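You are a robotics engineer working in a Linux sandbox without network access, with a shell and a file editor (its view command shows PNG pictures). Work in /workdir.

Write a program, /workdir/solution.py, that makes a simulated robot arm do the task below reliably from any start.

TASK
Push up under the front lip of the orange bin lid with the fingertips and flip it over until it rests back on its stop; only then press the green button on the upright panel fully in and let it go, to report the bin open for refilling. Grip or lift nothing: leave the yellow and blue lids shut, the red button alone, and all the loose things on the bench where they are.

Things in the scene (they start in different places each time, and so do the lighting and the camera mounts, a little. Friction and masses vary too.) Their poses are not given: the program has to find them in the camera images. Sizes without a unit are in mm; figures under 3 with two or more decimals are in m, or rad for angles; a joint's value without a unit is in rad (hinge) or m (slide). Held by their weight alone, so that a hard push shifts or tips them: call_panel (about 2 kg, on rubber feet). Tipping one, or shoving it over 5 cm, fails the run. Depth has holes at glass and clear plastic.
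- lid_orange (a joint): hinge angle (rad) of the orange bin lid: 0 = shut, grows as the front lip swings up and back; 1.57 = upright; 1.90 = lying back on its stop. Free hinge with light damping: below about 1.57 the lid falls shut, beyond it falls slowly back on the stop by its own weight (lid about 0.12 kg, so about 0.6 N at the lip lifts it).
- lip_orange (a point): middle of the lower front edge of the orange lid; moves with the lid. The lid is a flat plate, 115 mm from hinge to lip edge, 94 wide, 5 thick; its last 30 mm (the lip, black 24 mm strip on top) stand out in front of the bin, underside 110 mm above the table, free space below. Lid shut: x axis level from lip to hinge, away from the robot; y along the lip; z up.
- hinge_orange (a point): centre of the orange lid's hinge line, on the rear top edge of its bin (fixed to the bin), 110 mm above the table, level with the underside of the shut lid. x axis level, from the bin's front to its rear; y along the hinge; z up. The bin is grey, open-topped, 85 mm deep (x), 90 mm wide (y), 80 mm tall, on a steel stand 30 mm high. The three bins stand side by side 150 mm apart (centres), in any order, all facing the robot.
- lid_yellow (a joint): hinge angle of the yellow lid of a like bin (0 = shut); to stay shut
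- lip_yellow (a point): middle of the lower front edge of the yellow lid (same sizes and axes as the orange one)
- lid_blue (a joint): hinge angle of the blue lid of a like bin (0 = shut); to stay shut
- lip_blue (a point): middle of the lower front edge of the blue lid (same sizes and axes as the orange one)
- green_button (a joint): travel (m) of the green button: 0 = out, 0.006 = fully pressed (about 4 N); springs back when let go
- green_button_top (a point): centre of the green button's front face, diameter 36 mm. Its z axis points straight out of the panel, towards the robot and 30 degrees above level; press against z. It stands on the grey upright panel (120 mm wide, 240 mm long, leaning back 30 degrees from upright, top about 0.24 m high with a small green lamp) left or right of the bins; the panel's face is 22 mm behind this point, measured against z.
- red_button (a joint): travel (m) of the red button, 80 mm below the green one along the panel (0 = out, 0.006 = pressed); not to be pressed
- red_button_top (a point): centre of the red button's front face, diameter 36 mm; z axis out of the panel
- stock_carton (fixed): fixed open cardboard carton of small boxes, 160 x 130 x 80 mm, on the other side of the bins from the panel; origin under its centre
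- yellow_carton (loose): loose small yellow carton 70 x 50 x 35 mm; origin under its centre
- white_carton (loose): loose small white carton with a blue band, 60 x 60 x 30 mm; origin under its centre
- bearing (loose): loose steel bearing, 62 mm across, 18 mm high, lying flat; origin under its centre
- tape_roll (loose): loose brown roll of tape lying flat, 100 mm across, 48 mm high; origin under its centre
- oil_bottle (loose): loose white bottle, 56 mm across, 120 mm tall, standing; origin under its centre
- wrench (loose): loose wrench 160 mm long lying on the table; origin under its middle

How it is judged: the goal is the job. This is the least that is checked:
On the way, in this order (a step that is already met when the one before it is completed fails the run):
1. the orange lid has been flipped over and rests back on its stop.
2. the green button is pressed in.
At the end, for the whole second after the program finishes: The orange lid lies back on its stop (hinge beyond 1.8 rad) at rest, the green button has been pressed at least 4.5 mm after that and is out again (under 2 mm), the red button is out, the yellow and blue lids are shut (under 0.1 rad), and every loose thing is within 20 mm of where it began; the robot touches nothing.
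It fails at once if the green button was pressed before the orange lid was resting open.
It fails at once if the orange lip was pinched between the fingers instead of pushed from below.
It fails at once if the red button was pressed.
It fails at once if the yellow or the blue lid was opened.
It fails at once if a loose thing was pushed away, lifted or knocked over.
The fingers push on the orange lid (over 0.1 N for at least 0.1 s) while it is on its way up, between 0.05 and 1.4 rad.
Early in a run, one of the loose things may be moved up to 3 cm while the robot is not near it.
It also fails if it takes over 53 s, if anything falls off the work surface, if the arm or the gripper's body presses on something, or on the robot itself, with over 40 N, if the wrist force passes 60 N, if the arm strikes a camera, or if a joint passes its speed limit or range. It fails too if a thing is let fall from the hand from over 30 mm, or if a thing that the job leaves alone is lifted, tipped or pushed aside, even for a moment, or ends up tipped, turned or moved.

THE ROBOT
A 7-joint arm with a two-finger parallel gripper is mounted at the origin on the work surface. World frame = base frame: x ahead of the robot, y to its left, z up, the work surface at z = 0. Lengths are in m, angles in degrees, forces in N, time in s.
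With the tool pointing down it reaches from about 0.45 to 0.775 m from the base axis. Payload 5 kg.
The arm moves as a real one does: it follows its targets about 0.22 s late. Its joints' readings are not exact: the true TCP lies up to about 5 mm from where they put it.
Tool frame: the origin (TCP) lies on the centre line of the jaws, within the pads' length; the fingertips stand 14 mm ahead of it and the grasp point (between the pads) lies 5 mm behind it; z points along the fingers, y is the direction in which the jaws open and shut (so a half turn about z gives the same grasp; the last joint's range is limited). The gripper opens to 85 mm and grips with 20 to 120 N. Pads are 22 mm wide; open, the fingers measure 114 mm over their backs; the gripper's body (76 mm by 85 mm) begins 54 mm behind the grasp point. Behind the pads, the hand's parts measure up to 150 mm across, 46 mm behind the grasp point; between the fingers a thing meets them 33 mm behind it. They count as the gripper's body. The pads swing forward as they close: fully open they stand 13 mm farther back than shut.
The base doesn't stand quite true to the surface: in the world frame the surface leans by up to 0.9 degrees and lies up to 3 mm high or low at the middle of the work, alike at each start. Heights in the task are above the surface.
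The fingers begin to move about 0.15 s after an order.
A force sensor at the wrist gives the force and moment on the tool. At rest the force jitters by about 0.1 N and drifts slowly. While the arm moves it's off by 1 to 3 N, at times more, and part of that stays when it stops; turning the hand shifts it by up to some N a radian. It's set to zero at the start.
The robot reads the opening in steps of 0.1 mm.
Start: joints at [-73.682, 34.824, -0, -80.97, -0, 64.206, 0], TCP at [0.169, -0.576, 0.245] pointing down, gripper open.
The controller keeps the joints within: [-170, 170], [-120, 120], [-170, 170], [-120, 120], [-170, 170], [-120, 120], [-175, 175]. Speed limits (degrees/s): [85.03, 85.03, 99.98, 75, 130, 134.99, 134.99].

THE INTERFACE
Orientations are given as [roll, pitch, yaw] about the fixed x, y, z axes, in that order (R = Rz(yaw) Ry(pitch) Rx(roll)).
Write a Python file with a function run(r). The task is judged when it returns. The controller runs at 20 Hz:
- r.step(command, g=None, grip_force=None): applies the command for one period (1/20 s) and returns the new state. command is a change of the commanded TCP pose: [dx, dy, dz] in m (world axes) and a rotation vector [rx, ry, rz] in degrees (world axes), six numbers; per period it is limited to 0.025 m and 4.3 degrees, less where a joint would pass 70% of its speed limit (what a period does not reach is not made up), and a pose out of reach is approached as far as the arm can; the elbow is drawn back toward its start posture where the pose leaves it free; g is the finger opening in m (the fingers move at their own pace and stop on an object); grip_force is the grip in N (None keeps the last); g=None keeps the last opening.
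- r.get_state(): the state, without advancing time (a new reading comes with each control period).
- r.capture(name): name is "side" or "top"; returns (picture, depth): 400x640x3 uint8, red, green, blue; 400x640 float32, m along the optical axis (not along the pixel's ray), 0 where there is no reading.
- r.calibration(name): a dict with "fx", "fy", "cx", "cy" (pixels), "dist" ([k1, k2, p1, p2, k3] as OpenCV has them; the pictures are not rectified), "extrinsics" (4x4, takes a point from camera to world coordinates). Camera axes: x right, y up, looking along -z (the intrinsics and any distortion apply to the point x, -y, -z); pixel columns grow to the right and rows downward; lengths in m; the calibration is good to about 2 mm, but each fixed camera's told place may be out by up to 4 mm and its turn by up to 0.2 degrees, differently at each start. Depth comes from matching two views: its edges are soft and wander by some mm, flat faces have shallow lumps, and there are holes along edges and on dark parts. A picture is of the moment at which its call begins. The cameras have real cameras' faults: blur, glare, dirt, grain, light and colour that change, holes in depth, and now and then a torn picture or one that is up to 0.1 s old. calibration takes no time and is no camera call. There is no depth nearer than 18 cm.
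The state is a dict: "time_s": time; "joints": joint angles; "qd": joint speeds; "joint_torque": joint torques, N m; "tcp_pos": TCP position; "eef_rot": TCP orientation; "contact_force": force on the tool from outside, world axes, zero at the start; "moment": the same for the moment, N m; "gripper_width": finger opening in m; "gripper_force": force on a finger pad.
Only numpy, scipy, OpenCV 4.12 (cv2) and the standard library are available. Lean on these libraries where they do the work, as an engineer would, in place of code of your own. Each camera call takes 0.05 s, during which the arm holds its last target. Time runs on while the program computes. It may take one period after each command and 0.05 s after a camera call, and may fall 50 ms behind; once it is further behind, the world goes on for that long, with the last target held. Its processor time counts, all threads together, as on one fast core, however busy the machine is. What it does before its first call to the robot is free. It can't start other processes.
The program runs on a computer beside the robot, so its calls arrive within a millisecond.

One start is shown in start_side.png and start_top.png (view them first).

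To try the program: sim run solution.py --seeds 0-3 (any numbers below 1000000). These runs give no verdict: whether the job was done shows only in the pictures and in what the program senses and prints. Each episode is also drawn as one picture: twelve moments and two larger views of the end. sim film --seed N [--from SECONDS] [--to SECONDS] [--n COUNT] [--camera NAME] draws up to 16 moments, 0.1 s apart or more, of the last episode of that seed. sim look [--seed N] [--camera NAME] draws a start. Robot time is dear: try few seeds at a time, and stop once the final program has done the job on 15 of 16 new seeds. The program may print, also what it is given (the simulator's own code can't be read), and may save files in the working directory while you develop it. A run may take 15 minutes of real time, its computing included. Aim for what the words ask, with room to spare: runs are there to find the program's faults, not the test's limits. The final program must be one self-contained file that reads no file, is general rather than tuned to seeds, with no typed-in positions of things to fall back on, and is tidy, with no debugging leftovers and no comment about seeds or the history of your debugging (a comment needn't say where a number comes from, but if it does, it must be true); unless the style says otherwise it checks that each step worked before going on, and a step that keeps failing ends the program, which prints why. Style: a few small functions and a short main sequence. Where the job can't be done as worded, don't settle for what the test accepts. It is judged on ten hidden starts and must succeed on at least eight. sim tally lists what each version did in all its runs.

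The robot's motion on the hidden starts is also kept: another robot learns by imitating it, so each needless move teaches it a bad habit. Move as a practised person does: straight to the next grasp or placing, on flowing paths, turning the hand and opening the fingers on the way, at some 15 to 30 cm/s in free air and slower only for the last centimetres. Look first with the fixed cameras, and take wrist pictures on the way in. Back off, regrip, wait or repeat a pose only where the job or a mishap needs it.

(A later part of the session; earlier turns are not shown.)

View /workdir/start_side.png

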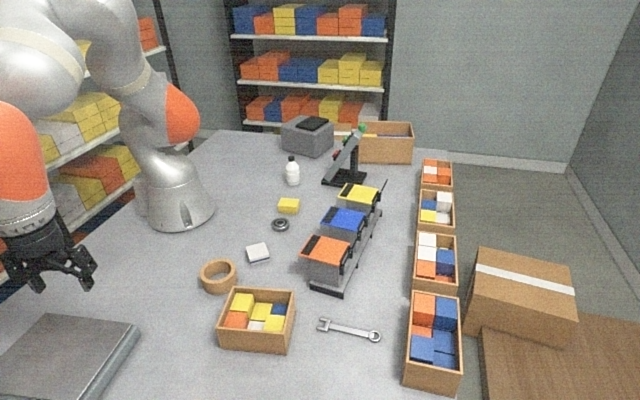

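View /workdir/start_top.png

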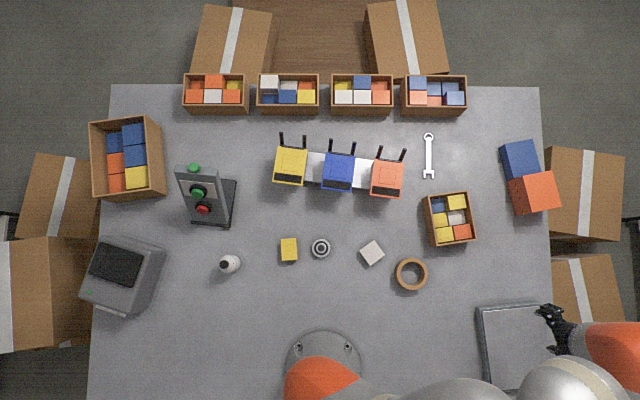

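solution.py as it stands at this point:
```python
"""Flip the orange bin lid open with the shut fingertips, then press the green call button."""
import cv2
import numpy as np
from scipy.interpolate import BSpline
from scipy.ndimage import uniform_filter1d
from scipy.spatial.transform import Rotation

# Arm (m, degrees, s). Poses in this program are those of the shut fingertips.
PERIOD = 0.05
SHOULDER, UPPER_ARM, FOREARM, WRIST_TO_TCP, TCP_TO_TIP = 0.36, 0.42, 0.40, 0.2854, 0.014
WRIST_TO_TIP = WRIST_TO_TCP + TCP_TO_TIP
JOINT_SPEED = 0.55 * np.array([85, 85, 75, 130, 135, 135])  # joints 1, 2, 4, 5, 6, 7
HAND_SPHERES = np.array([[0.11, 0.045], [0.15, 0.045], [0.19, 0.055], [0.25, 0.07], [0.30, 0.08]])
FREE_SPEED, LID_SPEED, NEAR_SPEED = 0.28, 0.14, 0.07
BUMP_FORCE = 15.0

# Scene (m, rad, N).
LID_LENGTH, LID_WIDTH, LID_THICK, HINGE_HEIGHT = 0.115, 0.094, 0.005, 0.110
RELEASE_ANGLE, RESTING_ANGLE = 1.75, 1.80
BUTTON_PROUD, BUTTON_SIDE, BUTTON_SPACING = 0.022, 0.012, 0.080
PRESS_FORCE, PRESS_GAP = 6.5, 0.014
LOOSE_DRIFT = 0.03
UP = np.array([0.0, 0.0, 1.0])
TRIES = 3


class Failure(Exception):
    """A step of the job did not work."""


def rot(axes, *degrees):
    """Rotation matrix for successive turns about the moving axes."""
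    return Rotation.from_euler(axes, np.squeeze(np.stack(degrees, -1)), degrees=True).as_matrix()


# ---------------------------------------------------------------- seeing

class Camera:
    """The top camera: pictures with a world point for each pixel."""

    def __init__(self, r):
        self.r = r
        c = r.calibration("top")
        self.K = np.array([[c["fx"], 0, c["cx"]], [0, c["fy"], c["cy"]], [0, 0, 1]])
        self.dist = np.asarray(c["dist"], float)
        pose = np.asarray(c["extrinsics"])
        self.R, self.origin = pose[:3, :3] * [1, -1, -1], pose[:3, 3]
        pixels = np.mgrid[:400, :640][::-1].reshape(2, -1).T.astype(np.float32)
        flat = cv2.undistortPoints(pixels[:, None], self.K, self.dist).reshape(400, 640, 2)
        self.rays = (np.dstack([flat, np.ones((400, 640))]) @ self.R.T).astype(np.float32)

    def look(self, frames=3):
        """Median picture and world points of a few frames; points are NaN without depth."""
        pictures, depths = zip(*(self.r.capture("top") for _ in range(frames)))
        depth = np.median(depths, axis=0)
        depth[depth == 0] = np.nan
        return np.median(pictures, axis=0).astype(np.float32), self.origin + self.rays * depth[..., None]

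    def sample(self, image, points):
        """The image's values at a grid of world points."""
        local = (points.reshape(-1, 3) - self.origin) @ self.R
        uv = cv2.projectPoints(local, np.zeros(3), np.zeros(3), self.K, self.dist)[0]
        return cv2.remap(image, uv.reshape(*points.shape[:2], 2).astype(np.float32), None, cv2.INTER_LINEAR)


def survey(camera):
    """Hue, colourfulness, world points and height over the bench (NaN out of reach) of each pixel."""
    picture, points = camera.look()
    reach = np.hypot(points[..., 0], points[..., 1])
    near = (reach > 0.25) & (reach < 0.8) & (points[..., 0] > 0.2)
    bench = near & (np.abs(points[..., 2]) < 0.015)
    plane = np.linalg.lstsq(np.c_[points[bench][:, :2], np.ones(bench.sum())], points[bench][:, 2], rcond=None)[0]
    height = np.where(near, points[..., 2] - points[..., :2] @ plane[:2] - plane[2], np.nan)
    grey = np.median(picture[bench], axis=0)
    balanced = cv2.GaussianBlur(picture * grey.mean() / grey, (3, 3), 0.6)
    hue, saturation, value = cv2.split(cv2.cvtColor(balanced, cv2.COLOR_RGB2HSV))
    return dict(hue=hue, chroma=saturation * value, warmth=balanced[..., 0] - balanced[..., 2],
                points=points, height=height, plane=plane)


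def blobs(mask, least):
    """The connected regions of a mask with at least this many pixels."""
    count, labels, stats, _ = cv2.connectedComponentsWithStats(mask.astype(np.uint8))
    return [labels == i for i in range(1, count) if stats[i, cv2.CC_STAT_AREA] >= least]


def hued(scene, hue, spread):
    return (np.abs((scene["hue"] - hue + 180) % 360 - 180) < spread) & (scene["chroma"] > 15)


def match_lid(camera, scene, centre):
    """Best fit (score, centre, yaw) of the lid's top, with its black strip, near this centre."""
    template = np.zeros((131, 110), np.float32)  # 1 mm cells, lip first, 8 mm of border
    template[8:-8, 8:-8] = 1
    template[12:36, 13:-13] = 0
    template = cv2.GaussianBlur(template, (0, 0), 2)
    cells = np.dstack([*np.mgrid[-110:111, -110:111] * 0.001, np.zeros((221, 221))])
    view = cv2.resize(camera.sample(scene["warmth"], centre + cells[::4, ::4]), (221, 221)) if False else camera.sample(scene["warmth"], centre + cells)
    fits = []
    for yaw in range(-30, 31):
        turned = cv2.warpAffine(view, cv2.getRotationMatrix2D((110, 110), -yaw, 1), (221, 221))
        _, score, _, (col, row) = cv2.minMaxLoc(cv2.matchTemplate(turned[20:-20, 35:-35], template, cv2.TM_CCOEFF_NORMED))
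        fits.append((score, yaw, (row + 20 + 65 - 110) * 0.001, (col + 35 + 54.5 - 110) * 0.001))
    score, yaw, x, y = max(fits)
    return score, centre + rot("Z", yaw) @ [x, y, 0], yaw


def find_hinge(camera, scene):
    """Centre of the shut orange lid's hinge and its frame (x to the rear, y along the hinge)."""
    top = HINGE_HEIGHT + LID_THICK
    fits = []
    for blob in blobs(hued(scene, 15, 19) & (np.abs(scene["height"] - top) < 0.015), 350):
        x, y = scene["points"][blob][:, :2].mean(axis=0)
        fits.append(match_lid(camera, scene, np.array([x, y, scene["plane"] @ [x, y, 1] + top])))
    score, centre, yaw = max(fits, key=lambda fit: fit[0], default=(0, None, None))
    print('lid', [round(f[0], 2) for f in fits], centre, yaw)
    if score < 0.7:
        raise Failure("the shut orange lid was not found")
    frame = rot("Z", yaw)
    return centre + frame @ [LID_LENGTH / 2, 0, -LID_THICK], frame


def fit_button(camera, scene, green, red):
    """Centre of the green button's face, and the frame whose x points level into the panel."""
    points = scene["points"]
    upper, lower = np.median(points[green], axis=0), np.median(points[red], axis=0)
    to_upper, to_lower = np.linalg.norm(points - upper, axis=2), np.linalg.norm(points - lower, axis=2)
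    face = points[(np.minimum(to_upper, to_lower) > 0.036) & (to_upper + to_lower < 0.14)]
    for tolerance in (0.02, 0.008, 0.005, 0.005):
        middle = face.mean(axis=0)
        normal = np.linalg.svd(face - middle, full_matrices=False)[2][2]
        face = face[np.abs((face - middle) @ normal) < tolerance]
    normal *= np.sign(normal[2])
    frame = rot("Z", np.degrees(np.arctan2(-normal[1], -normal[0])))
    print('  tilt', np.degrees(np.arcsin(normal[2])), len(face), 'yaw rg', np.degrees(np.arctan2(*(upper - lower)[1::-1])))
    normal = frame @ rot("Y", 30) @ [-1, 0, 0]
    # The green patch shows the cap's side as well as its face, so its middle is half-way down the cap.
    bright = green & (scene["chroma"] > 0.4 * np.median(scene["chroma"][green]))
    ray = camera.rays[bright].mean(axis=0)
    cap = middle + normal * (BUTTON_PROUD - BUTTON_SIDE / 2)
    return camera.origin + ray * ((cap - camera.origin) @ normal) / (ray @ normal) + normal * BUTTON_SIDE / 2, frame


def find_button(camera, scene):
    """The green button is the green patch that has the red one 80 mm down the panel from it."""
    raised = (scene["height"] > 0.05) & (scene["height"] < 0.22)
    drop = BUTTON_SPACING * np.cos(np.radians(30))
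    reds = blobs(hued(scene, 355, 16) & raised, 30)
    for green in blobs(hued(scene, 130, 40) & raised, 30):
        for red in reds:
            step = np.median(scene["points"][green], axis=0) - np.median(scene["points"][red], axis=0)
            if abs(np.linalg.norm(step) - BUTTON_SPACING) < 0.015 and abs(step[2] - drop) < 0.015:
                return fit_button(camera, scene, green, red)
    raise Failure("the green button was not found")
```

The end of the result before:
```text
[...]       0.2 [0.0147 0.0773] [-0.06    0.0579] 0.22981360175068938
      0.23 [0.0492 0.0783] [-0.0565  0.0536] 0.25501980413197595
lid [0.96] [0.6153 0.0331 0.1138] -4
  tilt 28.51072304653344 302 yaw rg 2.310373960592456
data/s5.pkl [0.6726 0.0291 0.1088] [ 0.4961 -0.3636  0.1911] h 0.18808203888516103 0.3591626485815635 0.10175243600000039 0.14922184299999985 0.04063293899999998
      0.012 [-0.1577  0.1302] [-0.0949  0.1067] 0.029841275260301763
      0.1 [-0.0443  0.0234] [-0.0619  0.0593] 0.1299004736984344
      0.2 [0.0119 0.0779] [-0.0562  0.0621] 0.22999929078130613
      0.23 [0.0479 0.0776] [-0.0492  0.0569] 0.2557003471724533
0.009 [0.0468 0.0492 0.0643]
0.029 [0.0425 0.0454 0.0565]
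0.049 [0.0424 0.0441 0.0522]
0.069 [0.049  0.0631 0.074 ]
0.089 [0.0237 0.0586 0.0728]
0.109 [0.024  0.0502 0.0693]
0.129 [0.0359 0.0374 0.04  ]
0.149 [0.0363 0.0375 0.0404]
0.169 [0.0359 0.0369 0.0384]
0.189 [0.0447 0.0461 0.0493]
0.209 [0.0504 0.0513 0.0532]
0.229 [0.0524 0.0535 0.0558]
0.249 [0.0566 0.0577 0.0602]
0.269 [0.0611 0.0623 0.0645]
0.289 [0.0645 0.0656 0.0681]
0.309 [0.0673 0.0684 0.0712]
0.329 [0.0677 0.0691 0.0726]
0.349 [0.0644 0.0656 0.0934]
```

```bash
cd /workdir; python3 - <<'E'
s=open('solution.py').read()
s=s.replace('''cv2.resize(camera.sample(scene["warmth"], centre + cells[::4, ::4]), (221, 221)) if False else ''','')
s=s.replace("HAND_SPHERES = np.array([[0.11, 0.045], [0.15, 0.045], [0.19, 0.055], [0.25, 0.07], [0.30, 0.08]])",
"HAND_SPHERES = np.array([[0.12, 0.042], [0.16, 0.042], [0.20, 0.052], [0.25, 0.06], [0.30, 0.075]])  # behind tips, radius")
s+='''

def lid_angle(camera, hinge, frame):
    """Hinge angle of the lid as seen now, from the points over its middle; NaN if it is hidden."""
    x, y, z = ((camera.look(1)[1][::, ::].reshape(-1, 3) - hinge) @ frame).T
    radius = np.hypot(x, z)
    on_lid = (np.abs(y) < 0.022) & (radius > 0.05) & (radius < 0.105) & (z > -0.01)
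    print('  lid pts', on_lid.sum())
    return np.median(np.arctan2(z[on_lid], -x[on_lid])) if on_lid.sum() > 30 else np.nan


# ---------------------------------------------------------------- planning

def inverse(tips, R):
    """Joints 1, 2, 4, 5, 6, 7 (elbow up, joint 3 at zero) for fingertip positions at one orientation."""
    x, y, z = (np.atleast_2d(tips) - WRIST_TO_TIP * R[:, 2] - SHOULDER * UP).T
    out = np.hypot(x, y)
    bend = np.arccos(np.clip((out**2 + z**2 - UPPER_ARM**2 - FOREARM**2) / (2 * UPPER_ARM * FOREARM), -1, 1))
    lean = np.arctan2(out, z) - np.arctan2(FOREARM * np.sin(bend), UPPER_ARM + FOREARM * np.cos(bend))
    q1, q2, q4 = np.degrees([np.arctan2(y, x), lean, -bend])
    wrist = rot("ZY", q1, q2 - q4).swapaxes(-1, -2) @ R @ rot("Z", 180)
    return np.column_stack([q1, q2, q4, np.atleast_2d(Rotation.from_matrix(wrist).as_euler("ZYZ", degrees=True))])


def forward(q):
    """Fingertip positions and orientations for rows of joints 1, 2, 4, 5, 6, 7."""
    q1, q2, q4, q5, q6, q7 = q.T
    forearm = rot("ZY", q1, q2 - q4)
    R = forearm @ rot("ZYZ", q5, q6, q7 + 180)
    return (SHOULDER * UP + UPPER_ARM * rot("ZY", q1, q2)[..., 2] + FOREARM * forearm[..., 2]
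            + WRIST_TO_TIP * R[..., 2]), R


def comfortable(q):
    """True if the elbow and wrist stay off their limits and the wrist never straightens."""
    return bool(np.all(np.abs(q[:, 2:]) < [117, 140, 110, 165]) and np.all(q[:, 4] > 20))


def hand(frame, tilt, slant, roll=0):
    """Fingers tilted from straight down toward the frame's x, slanted toward its y, then rolled."""
    return frame @ rot("YXZ", -tilt, 180 + slant, roll)


def clearance(tip, R, obstacles):
    """Gap between the hand and wrist and the things on the bench, which may yet drift a little."""
    offset = (tip - np.outer(HAND_SPHERES[:, 0], R[:, 2]))[:, None] - obstacles
    level = np.maximum(np.hypot(offset[..., 0], offset[..., 1]) - LOOSE_DRIFT, 0)
    return np.min(np.hypot(level, np.maximum(offset[..., 2], 0)) - HAND_SPHERES[:, 1:], initial=1.0)


def flip_stroke(hinge, frame, tilt, slant, depth):
    """Fingertip points and speeds: down in front of the lip, under it, up round the hinge and away."""
    R = hand(frame, tilt, slant, ROLL * np.sign(slant))
    reach = LID_LENGTH - depth
    back = np.array([-np.sin(np.radians(tilt)), np.cos(np.radians(tilt))])
    angles = np.linspace(0, RELEASE_ANGLE, 9)
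    radii = reach - 0.008 * np.minimum(angles, 0.8) / 0.8
    arc = np.column_stack([-radii * np.cos(angles), radii * np.sin(angles)])
    under = np.array([-reach, -0.032])
    scoop = [under + 0.03 * back + [-0.01, 0.05], under + 0.03 * back + [-0.002, -0.014], under + [0, -0.004], under + [0, 0.012]]
    leave = [arc[-1], arc[-1], arc[-1] + 0.04 * back]
    x, z = np.vstack([scoop, arc, leave]).T
    # The points are those of the fingers' leading edge, off-centre to keep the knuckles from the next lid.
    edge = hinge + np.column_stack([x, np.full_like(x, 0.02 * np.sign(slant)), z]) @ frame.T
    speeds = [0.2, 0.1, NEAR_SPEED, NEAR_SPEED, NEAR_SPEED] + [LID_SPEED] * 6 + [0.1, NEAR_SPEED, NEAR_SPEED, 0.1, 0.2]
    return edge - 0.011 * R[:, 0], R, speeds


def plan_flip(scene, hinge, frame, button, depth):
    """The elbow can't fold enough to point the fingers straight under the lip, so they come in aslant."""
    points = scene["points"][scene["height"] > 0.04]
    obstacles = points[(points - hinge) @ frame[:, 0] < -LID_LENGTH - 0.02][::2]
    plans = []
    for tilt in (55, 50, 45, 40):
        for side in (1, -1):
            for slant in side * np.arange(3, 52, 3):
                tips, R, speeds = flip_stroke(hinge, frame, tilt, slant, depth)
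                q = inverse(tips, R)
                if comfortable(q):
                    crowding = max(0.02 - clearance(tips[2], R, obstacles), 0)
                    far_side = side * button[1] > 0
                    plans.append((abs(slant) - tilt + 10 * far_side + 2000 * crowding, q, speeds, (tilt, slant, crowding)))
                    break
    if not plans:
        raise Failure("the orange lip is out of reach")
    best = min(plans, key=lambda plan: plan[0])
    global INFO; INFO = best[3]
    return best[1:3]


def plan_press(button, frame):
    """Joints for the run-in along the button's axis, with the fingers as square to it as the arm allows."""
    inward = hand(frame, 60, 0)[:, 2]
    tips = button - np.outer([0.05, 0.03, PRESS_GAP], inward)
    for turn in range(0, 40, 4):
        q = inverse(tips, hand(frame, 60 - turn, -turn * np.sign(button[1])))
        if comfortable(q):
            global INFO2; INFO2 = turn
            return q, inward
    raise Failure("the green button is out of reach")


def crossing(a, b):
    """Control points that take the hand from joints a to joints b above the things on the bench."""
    points = []
    for share in (0.3, 0.7):
        q = (1 - share) * a + share * b
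        tip, R = forward(q)
        while tip[2] < CROSS_HEIGHT:
            q[1] -= 1
            tip, R = forward(q)
        points.append(q)
    return points


def trajectory(controls, speeds):
    """One pose per period along a smooth curve through joint control points, easing in and out."""
    n = len(controls)
    knots = np.r_[0, 0, 0, np.linspace(0, 1, n - 2), 1, 1, 1]
    curve = BSpline(knots, np.column_stack([controls, speeds]), 3)
    u = np.linspace(0, 1, 25 * n)
    dense = curve(u)
    travel = np.linalg.norm(np.diff(forward(dense[:, :6])[0], axis=0), axis=1) / dense[1:, 6]
    turning = np.max(np.abs(np.diff(dense[:, :6], axis=0)) / JOINT_SPEED, axis=1)
    times = np.r_[0, np.cumsum(np.maximum(travel, turning) + 1e-6)]
    q = curve(np.interp(np.arange(-2 * PERIOD, times[-1] + 3 * PERIOD, PERIOD), times, u))[:, :6]
    return forward(uniform_filter1d(q, 5, axis=0, mode="nearest"))
'''
s=s.replace("TRIES = 3","TRIES = 3\nROLL = 10\nCROSS_HEIGHT = 0.27")
open('solution.py','w').write(s)
E
cat > mc.py <<'E'
import numpy as np, solution as S, time,sys
np.set_printoptions(precision=3,suppress=True,linewidth=170)
src=open('geo.py').read(); exec(src[:src.index('rows=[]')])
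rng=np.random.default_rng(0)
H=[P[rng.choice(len(P),250)]/1000 for P,_ in parts]; Hall=np.vstack(H); lab=np.repeat(range(5),250)
def dbox(P,c,R,h): 
    q=np.abs((P-c)@R)-h; return np.linalg.norm(np.maximum(q,0),axis=-1)+np.minimum(q.max(-1),0)
q0=np.array([-73.682,34.824,-80.97,0,64.206,0])
print(S.forward(q0), S.inverse(*S.forward(q0)))
for side in(1,-1):
    R=S.hand(np.eye(3),55,30*side,S.ROLL*side); print('d',R[:,2],'y',R[:,1],'x',R[:,0])
rows=[]
for it in range(int(sys.argv[1])):
    yaw=rng.uniform(-11,11);F=S.rot('Z',yaw); c=np.array([rng.uniform(.63,.69),rng.uniform(-.055,.055),.11]); k=rng.integers(-1,2)
    hinge=c+F[:,1]*.15*k; sg=rng.choice([-1,1]); b=np.array([rng.uniform(.48,.56),sg*rng.uniform(.355,.405),.189]); B=S.rot('Z',rng.uniform(-16,16))
    bot=np.array([rng.uniform(.31,.37),rng.uniform(.24,.3)]); a=np.linspace(0,6.28,30)
    ob=np.vstack([np.c_[bot[0]+r*np.cos(a),bot[1]+r*np.sin(a),np.full(30,z)] for r,z in((.028,.09),(.013,.12))])
    t=time.process_time()
    try:
        q,sp=S.plan_flip(dict(points=ob,height=ob[:,2]),hinge,F,b,.013); qp,inw=S.plan_press(b,B)
    except S.Failure as e: print(e,hinge,yaw,b); continue
    t=time.process_time()-t
    C=np.vstack([q0,S.crossing(q0,q[0]),q,S.crossing(q[-1],qp[0]),qp]); V=np.r_[[.28]*3,sp,.28,.28,.2,.1,.05]
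    P,R=S.trajectory(C,V); W=P[:,None]+Hall@R.swapaxes(1,2)
    sph=P[:,None]-S.HAND_SPHERES[:,0,None]*R[:,None,:,2]
    def gap(c,Rb,h,sl=slice(None)): return min(dbox(W[sl],c,Rb,h).min(),(dbox(sph[sl],c,Rb,h)-S.HAND_SPHERES[:,1]).min())
    nb=min(gap(c+F@[-.0575,.15*j,.0025],F,np.array([.0575,.047,.0025])) for j in(-1,0,1) if j!=k)
    PB=B@S.rot('Y',30); pan=gap(b+PB@[.037,0,-.06],PB,np.array([.015,.06,.125]))
    red=gap(b+PB@[.01,0,-.08],PB,np.array([.01,.02,.02]))
    gb=gap(b+PB@[.01,0,0],PB,np.array([.01,.02,.02]),slice(0,-12))
    bt=min(gap(np.r_[bot,.06],np.eye(3),np.array([.013,.013,.06])),gap(np.r_[bot,.045],np.eye(3),np.array([.025,.025,.045])))
    L=(P-hinge)@F; ie=np.argmax(np.where((L[:,0]>0)&(L[:,2]<.11),L[:,0],-1)); ie=np.nonzero((L[:,0]>0)&(L[:,2]<.11)&(abs(L[:,1])<.04))[0][-1]
    LO=F@S.rot('Y',np.degrees(1.9)); op=gap(hinge+LO@[-.0575,0,.0025],LO,np.array([.0575,.047,.0025]),slice(ie+6,None))
    i0=np.argmin(P[:ie,2]); own=gap(hinge+F@[-.0575,0,.0025],F,np.array([.0575,.047,.0025]),slice(0,i0+1))
    rows.append([nb,pan,red,gb,bt,op,own,W[...,2].min(),len(P)*.05,np.linalg.norm(np.diff(P,axis=0),axis=1).sum(),P[:,2].max(),*S.INFO,S.INFO2,abs(C[:,3]).max(),abs(C[:,5]).max(),t,k,sg])
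A=np.array(rows)
for j,n in enumerate('neigh panel red green bottle open own lowz T len maxz tilt slant crowd turn q5 q7 cpu'.split()): print(n,np.percentile(A[:,j],[0,2,10,50,90,100]))
for j in (0,1,4): print(A[A[:,j].argmin()])
E
python3 mc.py 150
```

```text
(array([ 0.169, -0.576,  0.231]), array([[ 0.281, -0.96 ,  0.   ],
       [-0.96 , -0.281, -0.   ],
       [ 0.   ,  0.   , -1.   ]])) [[-73.682  34.824 -80.97   -0.     64.206  -0.   ]]
d [ 0.709  0.5   -0.497] y [ 0.304 -0.853 -0.425] x [ 0.636 -0.15   0.757]
d [ 0.709 -0.5   -0.497] y [-0.304 -0.853  0.425] x [0.636 0.15  0.757]
neigh [0.016 0.017 0.02  0.042 0.075 0.081]
panel [0.012 0.016 0.022 0.034 0.036 0.036]
red [0.051 0.051 0.051 0.051 0.051 0.052]
green [0.022 0.025 0.027 0.034 0.039 0.042]
bottle [0.027 0.032 0.035 0.119 0.339 0.41 ]
open [0.035 0.042 0.047 0.052 0.059 0.066]
own [0.005 0.007 0.009 0.012 0.014 0.015]
lowz [0.058 0.058 0.059 0.061 0.065 0.067]
T [ 6.6    6.798  7.195  8.85  10.115 10.85 ]
len [1.151 1.209 1.308 1.53  1.734 1.931]
maxz [0.253 0.254 0.255 0.268 0.274 0.276]
tilt [40. 40. 45. 55. 55. 55.]
slant [-51. -48. -42.  21.  45.  51.]
crowd [0.    0.    0.    0.    0.    0.004]
turn [ 0.  0.  0.  0.  8. 16.]
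q5 [ 82.117  83.832  87.716  96.148 105.554 114.437]
q7 [118.089 128.35  132.011 139.25  145.85  154.478]
cpu [0.02  0.024 0.034 0.045 0.057 0.115]
[  0.016   0.025   0.051   0.025   0.126   0.045   0.013   0.058   8.2     1.496   0.276  55.    -51.      0.      0.     96.573 137.748   0.056  -1.      1.   ]
[  0.02    0.012   0.051   0.022   0.055   0.05    0.013   0.061   8.1     1.516   0.274  55.    -45.      0.      0.     92.045 139.138   0.047   0.      1.   ]
[  0.042   0.024   0.051   0.03    0.027   0.059   0.012   0.061   8.15    1.528   0.274  55.    -30.      0.001   0.     95.307 143.475   0.03    1.      1.   ]
```

```bash
cd /workdir; python3 - <<'E'
s=open('solution.py').read()
s=s.replace('''    edge = hinge + np.column_stack([x, np.full_like(x, 0.02 * np.sign(slant)), z]) @ frame.T
''','''    y = np.full_like(x, 0.02 * np.sign(slant))
    y[:2] -= np.array([0.05, 0.02]) * np.sin(np.radians(slant))
    edge = hinge + np.column_stack([x, y, z]) @ frame.T
''').replace("10 * far_side","8 * far_side")
s+='''

# ---------------------------------------------------------------- moving

class Arm:
    """Keeps the commanded fingertip pose, since the robot takes changes of it."""

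    def __init__(self, r):
        self.r = r
        self.state = r.get_state()
        self.tip, self.R = self.measured()

    def measured(self):
        R = Rotation.from_euler("xyz", self.state["eef_rot"], degrees=True).as_matrix()
        return self.state["tcp_pos"] + TCP_TO_TIP * R[:, 2], R

    def joints(self):
        return inverse(self.tip, self.R)[0]

    def step(self, tip, R):
        shift = tip - self.tip - TCP_TO_TIP * (R[:, 2] - self.R[:, 2])
        turn = Rotation.from_matrix(R @ self.R.T).as_rotvec(degrees=True)
        self.state = self.r.step(np.r_[shift, turn], g=0.0)
        self.tip, self.R = tip, R

    def follow(self, controls, speeds):
        """Sweep from the present pose along joint control points; stop if the hand bumps into anything."""
        for tip, R in zip(*trajectory(np.vstack([self.joints(), controls]), np.r_[speeds[0], speeds])):
            self.step(tip, R)
            if np.linalg.norm(self.state["contact_force"]) > BUMP_FORCE:
                self.step(*self.measured())
                raise Failure("the hand bumped into something")


def flip_lid(arm, scene, hinge, frame, button, run_in, depth):
    """One sweep: to the lip, over with the lid, and on to just in front of the button."""
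    stroke, speeds = plan_flip(scene, hinge, frame, button, depth)
    print(INFO, INFO2)
    arm.follow(np.vstack([crossing(arm.joints(), stroke[0]), stroke, crossing(stroke[-1], run_in[0]), run_in]),
               [FREE_SPEED] * 2 + speeds + [FREE_SPEED] * 2 + [0.2, 0.1, 0.05])


def press(arm, button, inward):
    for _ in range(4):
        arm.step(arm.tip, arm.R)
    rest = arm.state["contact_force"].copy()
    force = 0
    while force < PRESS_FORCE and (arm.tip - button) @ inward < 0.02:
        arm.step(arm.tip + inward * 0.012 * PERIOD, arm.R)
        force = (rest - arm.state["contact_force"]) @ inward
        print('%.1f %.1f %.2f' % ((arm.tip - button) @ inward * 1000, (arm.measured()[0] - button) @ inward * 1000, force))
    for _ in range(16):
        arm.step(arm.tip - inward * 0.05 * PERIOD, arm.R)
        force = (rest - arm.state["contact_force"]) @ inward
        print('%.1f %.1f %.2f' % ((arm.tip - button) @ inward * 1000, (arm.measured()[0] - button) @ inward * 1000, force))


def run(r):
    camera, arm = Camera(r), Arm(r)
    scene = survey(camera)
    hinge, frame = find_hinge(camera, scene)
    button, panel = find_button(camera, scene)
    run_in, inward = plan_press(button, panel)
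    flip_lid(arm, scene, hinge, frame, button, run_in, 0.013)
    print('angle', lid_angle(camera, hinge, frame))
    press(arm, button, inward)
    print('angle', lid_angle(camera, hinge, frame))
'''
open('solution.py','w').write(s)
E
cat > mk.sh <<'E'
cat solution.py - > dbg.py <<'X'

_run=run
def run(r):
    import pickle,time
    log=[];caps=[];me={}
    st=Arm.step
    def step(s,tip,R):
        st(s,tip,R); log.append(dict(s.state,cmd=tip,cmdR=R,tip=s.measured()[0],R=s.measured()[1]))
    Arm.step=step
    class W:
        def __getattr__(s,n): return getattr(r,n)
        def capture(s,n):
            c=r.capture(n); caps.append(c); return c
    for n in ('find_hinge','find_button'):
        def wrap(f,n=n):
            def g(*a):
                me[n]=f(*a); return me[n]
            return g
        globals()[n]=wrap(globals()[n])
    try: _run(W())
    finally:
        name='logs/%d.pkl'%(time.time()*1000)
        pickle.dump(dict(log=log,top=caps,cal_top=r.calibration('top'),**me),open(name,'wb')); print(name)
X
E
mkdir -p logs; python3 mc.py 100; sh mk.sh; sim run dbg.py --seeds 0
```

```text
(array([ 0.169, -0.576,  0.231]), array([[ 0.281, -0.96 ,  0.   ],
       [-0.96 , -0.281, -0.   ],
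       [ 0.   ,  0.   , -1.   ]])) [[-73.682  34.824 -80.97   -0.     64.206  -0.   ]]
d [ 0.709  0.5   -0.497] y [ 0.304 -0.853 -0.425] x [ 0.636 -0.15   0.757]
d [ 0.709 -0.5   -0.497] y [-0.304 -0.853  0.425] x [0.636 0.15  0.757]
neigh [0.017 0.017 0.023 0.048 0.075 0.077]
panel [0.014 0.017 0.021 0.035 0.036 0.036]
red [0.046 0.051 0.051 0.051 0.051 0.052]
green [0.024 0.025 0.027 0.034 0.04  0.043]
bottle [0.029 0.03  0.034 0.052 0.318 0.408]
open [0.042 0.043 0.046 0.052 0.06  0.065]
own [0.007 0.007 0.009 0.012 0.014 0.014]
lowz [0.058 0.058 0.059 0.06  0.064 0.067]
T [ 6.6    6.999  7.695  9.4   10.405 11.   ]
len [1.138 1.238 1.427 1.538 1.8   1.894]
maxz [0.253 0.254 0.257 0.262 0.274 0.277]
tilt [40. 40. 45. 55. 55. 55.]
slant [-48.  -45.  -39.  -13.5  42.   51. ]
crowd [0.    0.    0.    0.    0.    0.001]
turn [ 0.  0.  0.  0.  8. 16.]
q5 [ 84.301  86.81   89.687  98.909 107.589 111.694]
q7 [119.561 127.378 133.802 139.464 145.841 146.822]
cpu [0.025 0.026 0.031 0.04  0.053 0.066]
[  0.017   0.026   0.051   0.027   0.24    0.046   0.012   0.058   8.25    1.559   0.273  55.     51.      0.      0.     90.683 139.049   0.054   0.     -1.   ]
[  0.027   0.014   0.051   0.024   0.29    0.054   0.013   0.059   8.05    1.517   0.274  55.     39.      0.      0.     97.238 139.412   0.036   0.     -1.   ]
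[  0.051   0.035   0.051   0.039   0.029   0.052   0.011   0.061  10.55    1.772   0.258  55.    -24.      0.001   4.    105.532 138.756   0.031   1.     -1.   ]
seed 0: ran (12.63 s, 0.13 s of it while the program computed)
  peaks (forces smoothed over 0.04 s; joint_speed as a share of its limit): {'wrist_N': 21.93, 'joint_speed': 0.61}
  printed:
    lid [0.96] [ 0.61152599 -0.01884166  0.11426923] -8
      tilt 28.462645741526117 288 yaw rg -12.589105284850776
    (55, np.int64(-39), 0) 0
      lid pts 208
    angle 1.9012328031608694
    -13.4 -14.5 0.32
    -12.8 -14.3 0.34
    -12.2 -14.0 0.28
    -11.6 -13.6 0.49
    -11.0 -13.2 0.45
    -10.4 -12.7 0.81
    -9.8 -12.2 0.67
    -9.2 -11.6 0.68
    -8.6 -11.1 0.87
    -8.0 -10.5 0.57
    -7.4 -9.9 0.62
    -6.8 -9.3 0.60
    -6.2 -8.7 0.58
    -5.6 -8.1 0.36
    -5.0 -7.5 0.27
    -4.4 -6.9 0.51
    -3.8 -6.3 0.35
    -3.2 -5.7 -0.02
    -2.6 -5.1 0.46
    -2.0 -4.5 0.27
    -1.4 -3.9 0.29
    -0.8 -3.3 0.37
    -0.2 -2.7 0.38
    0.4 -2.1 0.44
    1.0 -1.5 0.42
    1.6 -0.9 1.84
    2.2 -0.3 2.00
    2.8 0.3 2.16
    3.4 0.9 2.46
    4.0 1.5 2.43
    4.6 2.1 2.86
    5.2 2.7 3.39
    5.8 3.2 3.32
    6.4 3.8 3.55
    7.0 4.4 4.20
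    7.6 5.0 4.17
    8.2 5.6 14.78
    5.7 6.0 20.15
    3.2 6.4 21.62
    0.7 6.2 16.88
    -1.8 5.4 7.36
    -4.3 4.1 3.18
    -6.8 2.3 3.04
    -9.3 0.3 1.91
    -11.8 -1.9 0.48
    -14.3 -4.2 -0.11
    -16.8 -6.6 -0.07
    -19.3 -9.0 0.16
    -21.8 -11.5 -0.00
    -24.3 -13.9 0.40
    -26.8 -16.4 0.33
    -29.3 -18.9 0.53
    -31.8 -21.4 0.55
      lid pts 202
    angle 1.8920382521787356
    logs/1799220094550.pkl
seed 0 drawn, picture: /workdir/pics/film_7_0.png
1 run
```

View /workdir/pics/film_7_0.png

```bash
cd /workdir; cat > an.py <<'E'
import pickle,sys,numpy as np
from scipy.spatial.transform import Rotation
np.set_printoptions(precision=1,suppress=True,linewidth=200,floatmode='fixed')
d=pickle.load(open(sys.argv[1],'rb')); h,F=d['find_hinge']; L=d['log']
for i in range(0,len(L),int(sys.argv[2])):
    s=L[i]; j=max(i-4,0); 
    print('%.2f'%s['time_s'],(s['cmd']-h)@F*1000,(s['tip']-h)@F*1000,'v%.0f'%(np.linalg.norm(s['cmd']-L[max(i-1,0)]['cmd'])*2000),'F',s['contact_force']@F,'q',s['joints'].round(),'w%.1f g%.0f'%(s['gripper_width']*1000,s['gripper_force']))
E
python3 an.py logs/1799220094550.pkl 3; sim film --seed 0 --from 3.2 --to 7.7 --n 16 --camera side
```

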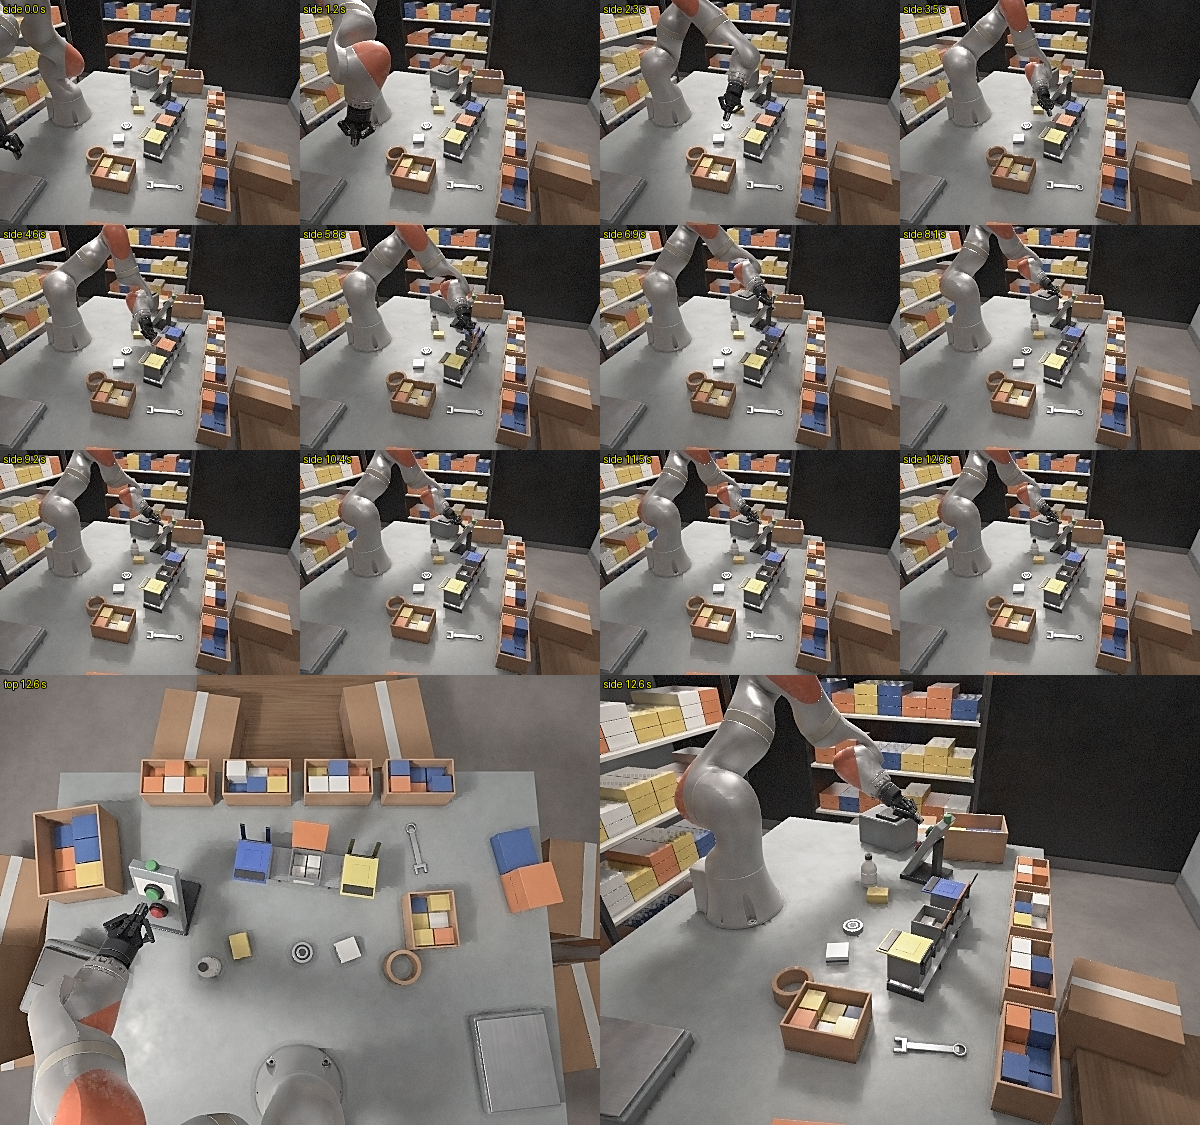

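```text
0.33 [-418.6 -613.2  122.1] [-418.6 -613.2  122.1] v0 F [-0.1  0.1 -0.1] q [-74.0  35.0   0.0 -81.0  -0.0  64.0   0.0] w85.4 g0
0.48 [-406.2 -601.7  123.8] [-418.0 -612.5  122.2] v17 F [-1.0 -1.0 -0.4] q [-74.0  35.0  -0.0 -81.0  -0.0  64.0   0.0] w79.9 g0
0.63 [-378.4 -574.3  128.1] [-409.0 -604.0  123.3] v28 F [-2.4 -1.2 -0.6] q [-71.0  34.0  -0.0 -82.0  -1.0  64.0   2.0] w59.0 g0
0.78 [-349.9 -543.9  132.8] [-387.0 -582.8  126.4] v28 F [-1.7 -0.8  0.2] q [-66.0  33.0  -1.0 -83.0  -5.0  64.0   8.0] w36.2 g0
0.93 [-322.5 -512.6  137.3] [-360.0 -554.9  130.6] v28 F [-0.3 -0.8 -1.2] q [-59.0  32.0  -2.0 -85.0  -9.0  64.0  14.0] w12.2 g0
1.08 [-296.0 -480.7  141.3] [-332.7 -524.5  134.9] v28 F [-0.3  0.5  0.2] q [-52.0  31.0  -4.0 -87.0 -14.0  64.0  22.0] w0.0 g0
1.23 [-270.3 -448.0  144.4] [-306.0 -493.0  139.0] v28 F [ 0.1 -0.0 -0.5] q [-44.0  30.0  -5.0 -90.0 -20.0  63.0  30.0] w0.0 g0
1.38 [-245.7 -414.5  146.2] [-280.2 -460.8  142.4] v28 F [ 0.4  1.1 -0.3] q [-36.0  29.0  -6.0 -92.0 -25.0  63.0  38.0] w0.0 g0
1.53 [-222.4 -380.3  146.4] [-255.3 -427.8  144.6] v28 F [-0.8  0.3 -0.8] q [-29.0  28.0  -6.0 -95.0 -31.0  62.0  46.0] w0.0 g0
1.68 [-200.8 -345.2  144.6] [-231.6 -394.1  145.5] v27 F [-0.3 -0.3 -0.7] q [-21.0  28.0  -7.0 -97.0 -36.0  62.0  54.0] w0.0 g0
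1.83 [-181.5 -309.6  140.9] [-209.4 -359.5  144.5] v27 F [-0.2  0.1 -0.6] q [-14.0  29.0  -8.0 -99.0 -41.0  61.0  62.0] w0.0 g0
1.98 [-164.8 -273.4  135.2] [-189.2 -324.2  141.6] v27 F [-0.0 -0.6 -0.7] q [  -8.0   29.0   -8.0 -101.0  -46.0   61.0   70.0] w0.0 g0
2.13 [-151.0 -237.2  127.6] [-171.4 -288.3  136.8] v26 F [-0.5 -0.1 -0.4] q [  -2.0   30.0   -9.0 -103.0  -51.0   60.0   77.0] w0.0 g0
2.28 [-140.3 -201.3  118.3] [-156.4 -252.1  130.0] v26 F [ 0.3  0.7 -0.5] q [   4.0   32.0   -9.0 -105.0  -56.0   60.0   83.0] w0.0 g0
2.43 [-132.7 -166.2  107.3] [-144.4 -216.1  121.5] v25 F [-0.1 -0.1 -1.5] q [  10.0   33.0   -9.0 -107.0  -60.0   59.0   90.0] w0.0 g0
2.58 [-128.1 -132.5   94.6] [-135.5 -180.6  111.2] v24 F [-0.5 -0.4 -0.8] q [  15.0   35.0  -10.0 -108.0  -64.0   59.0   96.0] w0.0 g0
2.73 [-126.2 -100.7   80.4] [-129.7 -146.4   99.3] v23 F [ 0.1  0.1 -2.1] q [  19.0   37.0  -10.0 -110.0  -68.0   59.0  101.0] w0.0 g0
2.88 [-126.9  -71.5   64.7] [-126.8 -113.8   85.7] v22 F [-0.1 -1.2 -0.8] q [  23.0   39.0  -10.0 -111.0  -71.0   58.0  107.0] w0.0 g0
3.03 [-129.3  -45.5   47.5] [-126.4  -83.5   70.6] v20 F [ 0.1 -0.9 -0.0] q [  27.0   41.0  -10.0 -112.0  -75.0   58.0  112.0] w0.0 g0
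3.18 [-132.6  -23.9   28.7] [-128.0  -56.3   54.0] v19 F [-0.7 -0.9 -1.4] q [  30.0   43.0  -10.0 -113.0  -78.0   57.0  117.0] w0.0 g0
3.33 [-135.2   -9.2    8.1] [-130.8  -33.2   35.8] v16 F [-0.4 -0.7 -1.4] q [  33.0   46.0  -10.0 -114.0  -81.0   57.0  121.0] w0.0 g0
3.48 [-134.8   -4.7  -12.5] [-133.5  -16.2   15.9] v13 F [-1.1  0.4 -1.3] q [  36.0   49.0  -10.0 -115.0  -84.0   56.0  126.0] w0.0 g0
3.63 [-130.2   -8.5  -28.8] [-134.0   -8.1   -4.3] v11 F [-1.5 -0.6 -2.3] q [  37.0   51.0  -11.0 -115.0  -86.0   55.0  129.0] w0.0 g0
3.78 [-122.0  -14.5  -38.1] [-131.0   -8.3  -21.5] v9 F [-0.9 -1.2 -1.2] q [  37.0   54.0  -11.0 -114.0  -88.0   54.0  132.0] w0.0 g0
3.93 [-113.1  -19.4  -38.3] [-124.5  -12.5  -33.1] v6 F [-1.4 -0.6 -2.3] q [  37.0   56.0  -12.0 -113.0  -89.0   53.0  133.0] w0.0 g0
4.08 [-109.3  -21.3  -30.0] [-116.7  -17.3  -36.5] v7 F [-0.2 -1.4 -1.9] q [  37.0   57.0  -13.0 -112.0  -90.0   52.0  133.0] w0.0 g0
4.23 [-108.9  -21.4  -19.4] [-111.6  -20.1  -31.9] v7 F [-0.1 -1.5 -1.4] q [  36.0   56.0  -13.0 -112.0  -90.0   51.0  133.0] w0.0 g0
4.38 [-108.1  -21.4   -8.0] [-109.6  -21.0  -22.9] v8 F [-1.2 -0.9 -1.5] q [  36.0   55.0  -14.0 -112.0  -90.0   51.0  131.0] w0.0 g0
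4.53 [-105.3  -21.4    6.4] [-108.4  -21.2  -12.2] v11 F [-3.1  0.5 -2.5] q [  36.0   53.0  -14.0 -113.0  -89.0   51.0  130.0] w-0.0 g1
4.68 [-98.8 -21.4  24.0] [-106.0  -21.3    1.3] v13 F [-3.1 -1.5 -1.6] q [  36.0   52.0  -14.0 -113.0  -89.0   51.0  128.0] w0.0 g1
4.83 [-88.1 -21.3  41.7] [-100.6  -21.2   17.5] v14 F [-2.5 -0.9 -1.9] q [  36.0   50.0  -15.0 -113.0  -88.0   51.0  125.0] w0.0 g1
4.98 [-74.0 -21.3  57.0] [-91.4 -21.2  34.6] v14 F [-1.6 -1.0 -1.0] q [  36.0   48.0  -15.0 -112.0  -87.0   51.0  122.0] w0.0 g0
5.13 [-57.3 -21.3  69.6] [-78.8 -21.1  50.4] v14 F [-2.9 -1.3 -1.9] q [  35.0   46.0  -15.0 -111.0  -86.0   51.0  119.0] w0.0 g1
5.28 [-38.8 -21.3  78.8] [-63.3 -21.1  63.9] v14 F [-1.7 -1.2 -1.1] q [  34.0   45.0  -16.0 -109.0  -84.0   50.0  115.0] w-0.0 g0
5.43 [-20.4 -21.3  83.6] [-45.7 -21.1  74.2] v12 F [-1.5 -1.4 -1.0] q [  33.0   45.0  -16.0 -106.0  -83.0   50.0  112.0] w-0.0 g0
5.58 [ -4.9 -21.3  84.8] [-27.7 -21.2  80.7] v10 F [-1.2 -1.1 -1.1] q [  32.0   45.0  -17.0 -104.0  -82.0   49.0  109.0] w-0.0 g0
5.73 [  4.6 -21.4  85.6] [-11.5 -21.2  83.6] v4 F [ 0.1 -1.2 -0.3] q [  32.0   46.0  -17.0 -101.0  -81.0   48.0  107.0] w-0.0 g0
5.88 [ -1.2 -19.0  93.0] [ -0.8 -21.3  85.4] v10 F [ 0.8 -1.4 -1.1] q [  31.0   47.0  -18.0 -100.0  -80.0   48.0  105.0] w-0.0 g0
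6.03 [-13.6  -6.4 106.4] [ -1.4 -19.3  91.2] v17 F [ 0.5 -1.4 -1.6] q [  32.0   46.0  -18.0 -100.0  -80.0   48.0  105.0] w-0.0 g0
6.18 [-21.8  17.7 120.3] [ -9.6  -9.4 102.2] v21 F [-0.6 -1.9 -0.7] q [  33.0   44.0  -18.0 -101.0  -79.0   48.0  105.0] w-0.0 g0
6.33 [-28.4  47.8 133.0] [-18.0  10.4 115.2] v23 F [-1.0 -2.0 -0.5] q [  36.0   42.0  -18.0 -102.0  -79.0   49.0  106.0] w-0.0 g0
6.48 [-36.0  81.4 144.2] [-25.2  37.5 128.0] v25 F [-1.1 -1.7 -1.0] q [  38.0   41.0  -18.0 -103.0  -79.0   49.0  108.0] w-0.0 g0
6.63 [-46.2 117.3 153.3] [-32.7  69.2 139.6] v26 F [-0.5 -1.1 -1.0] q [  41.0   39.0  -18.0 -103.0  -79.0   50.0  110.0] w-0.0 g0
6.78 [-59.5 154.6 159.5] [-42.0 104.0 149.3] v27 F [-0.6 -1.6 -1.1] q [  44.0   38.0  -17.0 -103.0  -79.0   50.0  113.0] w-0.0 g0
6.93 [-76.2 191.9 162.4] [-54.2 140.6 156.5] v27 F [-0.2 -0.7 -0.2] q [  47.0   37.0  -17.0 -103.0  -79.0   51.0  115.0] w-0.0 g0
7.08 [-95.8 228.3 161.9] [-69.6 177.7 160.6] v28 F [-0.0 -0.6 -0.5] q [  50.0   36.0  -16.0 -103.0  -79.0   51.0  118.0] w-0.0 g0
7.23 [-117.8  262.8  158.3] [-88.0 214.4 161.4] v27 F [-0.3  0.5 -1.1] q [  53.0   36.0  -15.0 -103.0  -78.0   52.0  120.0] w-0.0 g0
7.38 [-141.7  294.3  151.3] [-109.0  249.4  159.0] v26 F [-0.3 -0.3 -0.5] q [  56.0   36.0  -14.0 -104.0  -78.0   52.0  123.0] w0.0 g0
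7.53 [-166.2  322.2  141.3] [-132.0  281.9  153.4] v25 F [-0.2  0.2 -0.9] q [  59.0   36.0  -13.0 -104.0  -78.0   53.0  126.0] w0.0 g0
7.68 [-190.3  346.0  129.0] [-156.2  311.1  144.6] v23 F [-1.4 -0.5 -0.6] q [  62.0   37.0  -12.0 -104.0  -77.0   53.0  128.0] w0.0 g0
7.83 [-212.0  365.7  115.0] [-180.3  336.5  133.3] v21 F [-0.5  0.3 -0.6] q [  64.0   38.0  -12.0 -104.0  -77.0   53.0  131.0] w0.0 g0
7.98 [-224.3  379.7   99.6] [-202.5  357.7  120.1] v13 F [-1.8 -0.6 -0.7] q [  67.0   39.0  -11.0 -103.0  -77.0   53.0  133.0] w0.0 g0
8.13 [-220.4  384.1   88.0] [-217.3  373.4  105.5] v8 F [-2.0 -0.3 -1.2] q [  69.0   40.0  -11.0 -103.0  -77.0   52.0  135.0] w0.0 g0
8.28 [-214.0  383.7   83.6] [-219.6  381.1   93.3] v3 F [-0.9  0.0 -1.4] q [  69.0   42.0  -12.0 -103.0  -77.0   51.0  136.0] w0.0 g0
8.48 [-212.8  383.5   82.9] [-214.9  383.2   85.2] v0 F [-0.2 -0.7 -1.0] q [  70.0   43.0  -13.0 -102.0  -77.0   50.0  137.0] w0.0 g0
8.63 [-212.8  383.5   82.9] [-213.4  383.4   83.5] v0 F [-0.4 -0.8 -1.4] q [  70.0   43.0  -14.0 -102.0  -77.0   49.0  137.0] w0.0 g0
8.78 [-211.2  383.4   82.0] [-212.8  383.5   82.9] v1 F [-0.4 -0.4 -0.9] q [  70.0   44.0  -14.0 -102.0  -77.0   49.0  137.0] w0.0 g0
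8.93 [-209.7  383.2   81.1] [-211.7  383.4   82.2] v1 F [-1.0 -0.6 -0.9] q [  71.0   44.0  -15.0 -102.0  -77.0   49.0  137.0] w0.0 g0
9.08 [-208.1  383.0   80.2] [-210.3  383.3   81.4] v1 F [-1.1 -0.9 -0.8] q [  71.0   44.0  -15.0 -102.0  -77.0   48.0  137.0] w0.0 g0
9.23 [-206.6  382.9   79.3] [-208.7  383.1   80.5] v1 F [-0.8 -0.6 -0.9] q [  71.0   44.0  -16.0 -102.0  -76.0   48.0  137.0] w0.0 g0
9.38 [-205.0  382.7   78.4] [-207.2  382.9   79.6] v1 F [-0.4 -0.4 -1.0] q [  72.0   44.0  -17.0 -102.0  -76.0   47.0  137.0] w0.0 g0
9.53 [-203.5  382.6   77.5] [-205.7  382.8   78.7] v1 F [-0.3 -0.7 -1.2] q [  72.0   45.0  -17.0 -102.0  -76.0   47.0  137.0] w0.0 g0
9.68 [-201.9  382.4   76.6] [-204.1  382.6   77.8] v1 F [-0.4 -0.9 -0.9] q [  72.0   45.0  -18.0 -102.0  -76.0   46.0  137.0] w0.0 g0
9.83 [-200.4  382.2   75.7] [-202.6  382.5   76.9] v1 F [-0.5 -0.7 -0.7] q [  72.0   45.0  -18.0 -102.0  -76.0   46.0  137.0] w0.0 g0
9.98 [-198.8  382.1   74.8] [-201.0  382.3   76.0] v1 F [-1.9 -0.8 -0.0] q [  73.0   45.0  -19.0 -101.0  -76.0   46.0  137.0] w0.0 g1
10.13 [-197.3  381.9   73.9] [-199.5  382.2   75.1] v1 F [-2.2 -0.7  0.4] q [  73.0   46.0  -19.0 -101.0  -75.0   45.0  137.0] w0.0 g1
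10.28 [-195.7  381.7   73.0] [-197.9  382.0   74.3] v1 F [-2.9 -1.1  0.9] q [  73.0   46.0  -20.0 -101.0  -75.0   45.0  137.0] w0.0 g2
10.43 [-194.2  381.6   72.1] [-196.4  381.8   73.4] v1 F [-3.6 -1.2  1.4] q [  73.0   46.0  -20.0 -101.0  -75.0   44.0  137.0] w0.0 g2
10.58 [-198.0  382.0   74.3] [-195.0  381.9   73.1] v5 F [-14.2  -1.3  18.1] q [  73.0   46.0  -21.0 -101.0  -75.0   44.0  137.0] w0.0 g11
10.73 [-204.4  382.7   78.0] [-197.2  381.9   73.9] v5 F [-2.7 -1.2  1.0] q [  74.0   46.0  -21.0 -101.0  -75.0   44.0  136.0] w0.0 g2
10.88 [-210.9  383.3   81.8] [-202.4  382.5   76.8] v5 F [-0.5 -0.6 -0.7] q [  74.0   46.0  -21.0 -102.0  -74.0   44.0  136.0] w0.0 g0
11.03 [-217.4  384.0   85.5] [-208.5  383.1   80.4] v5 F [-0.3 -0.8 -1.0] q [  75.0   45.0  -21.0 -102.0  -73.0   45.0  136.0] w0.0 g0
11.18 [-223.8  384.7   89.3] [-214.9  383.8   84.1] v5 F [-0.8 -0.4 -1.5] q [  76.0   45.0  -21.0 -102.0  -73.0   45.0  135.0] w0.0 g0
picture: /workdir/pics/part_0_0.png
```

View /workdir/pics/part_0_0.png

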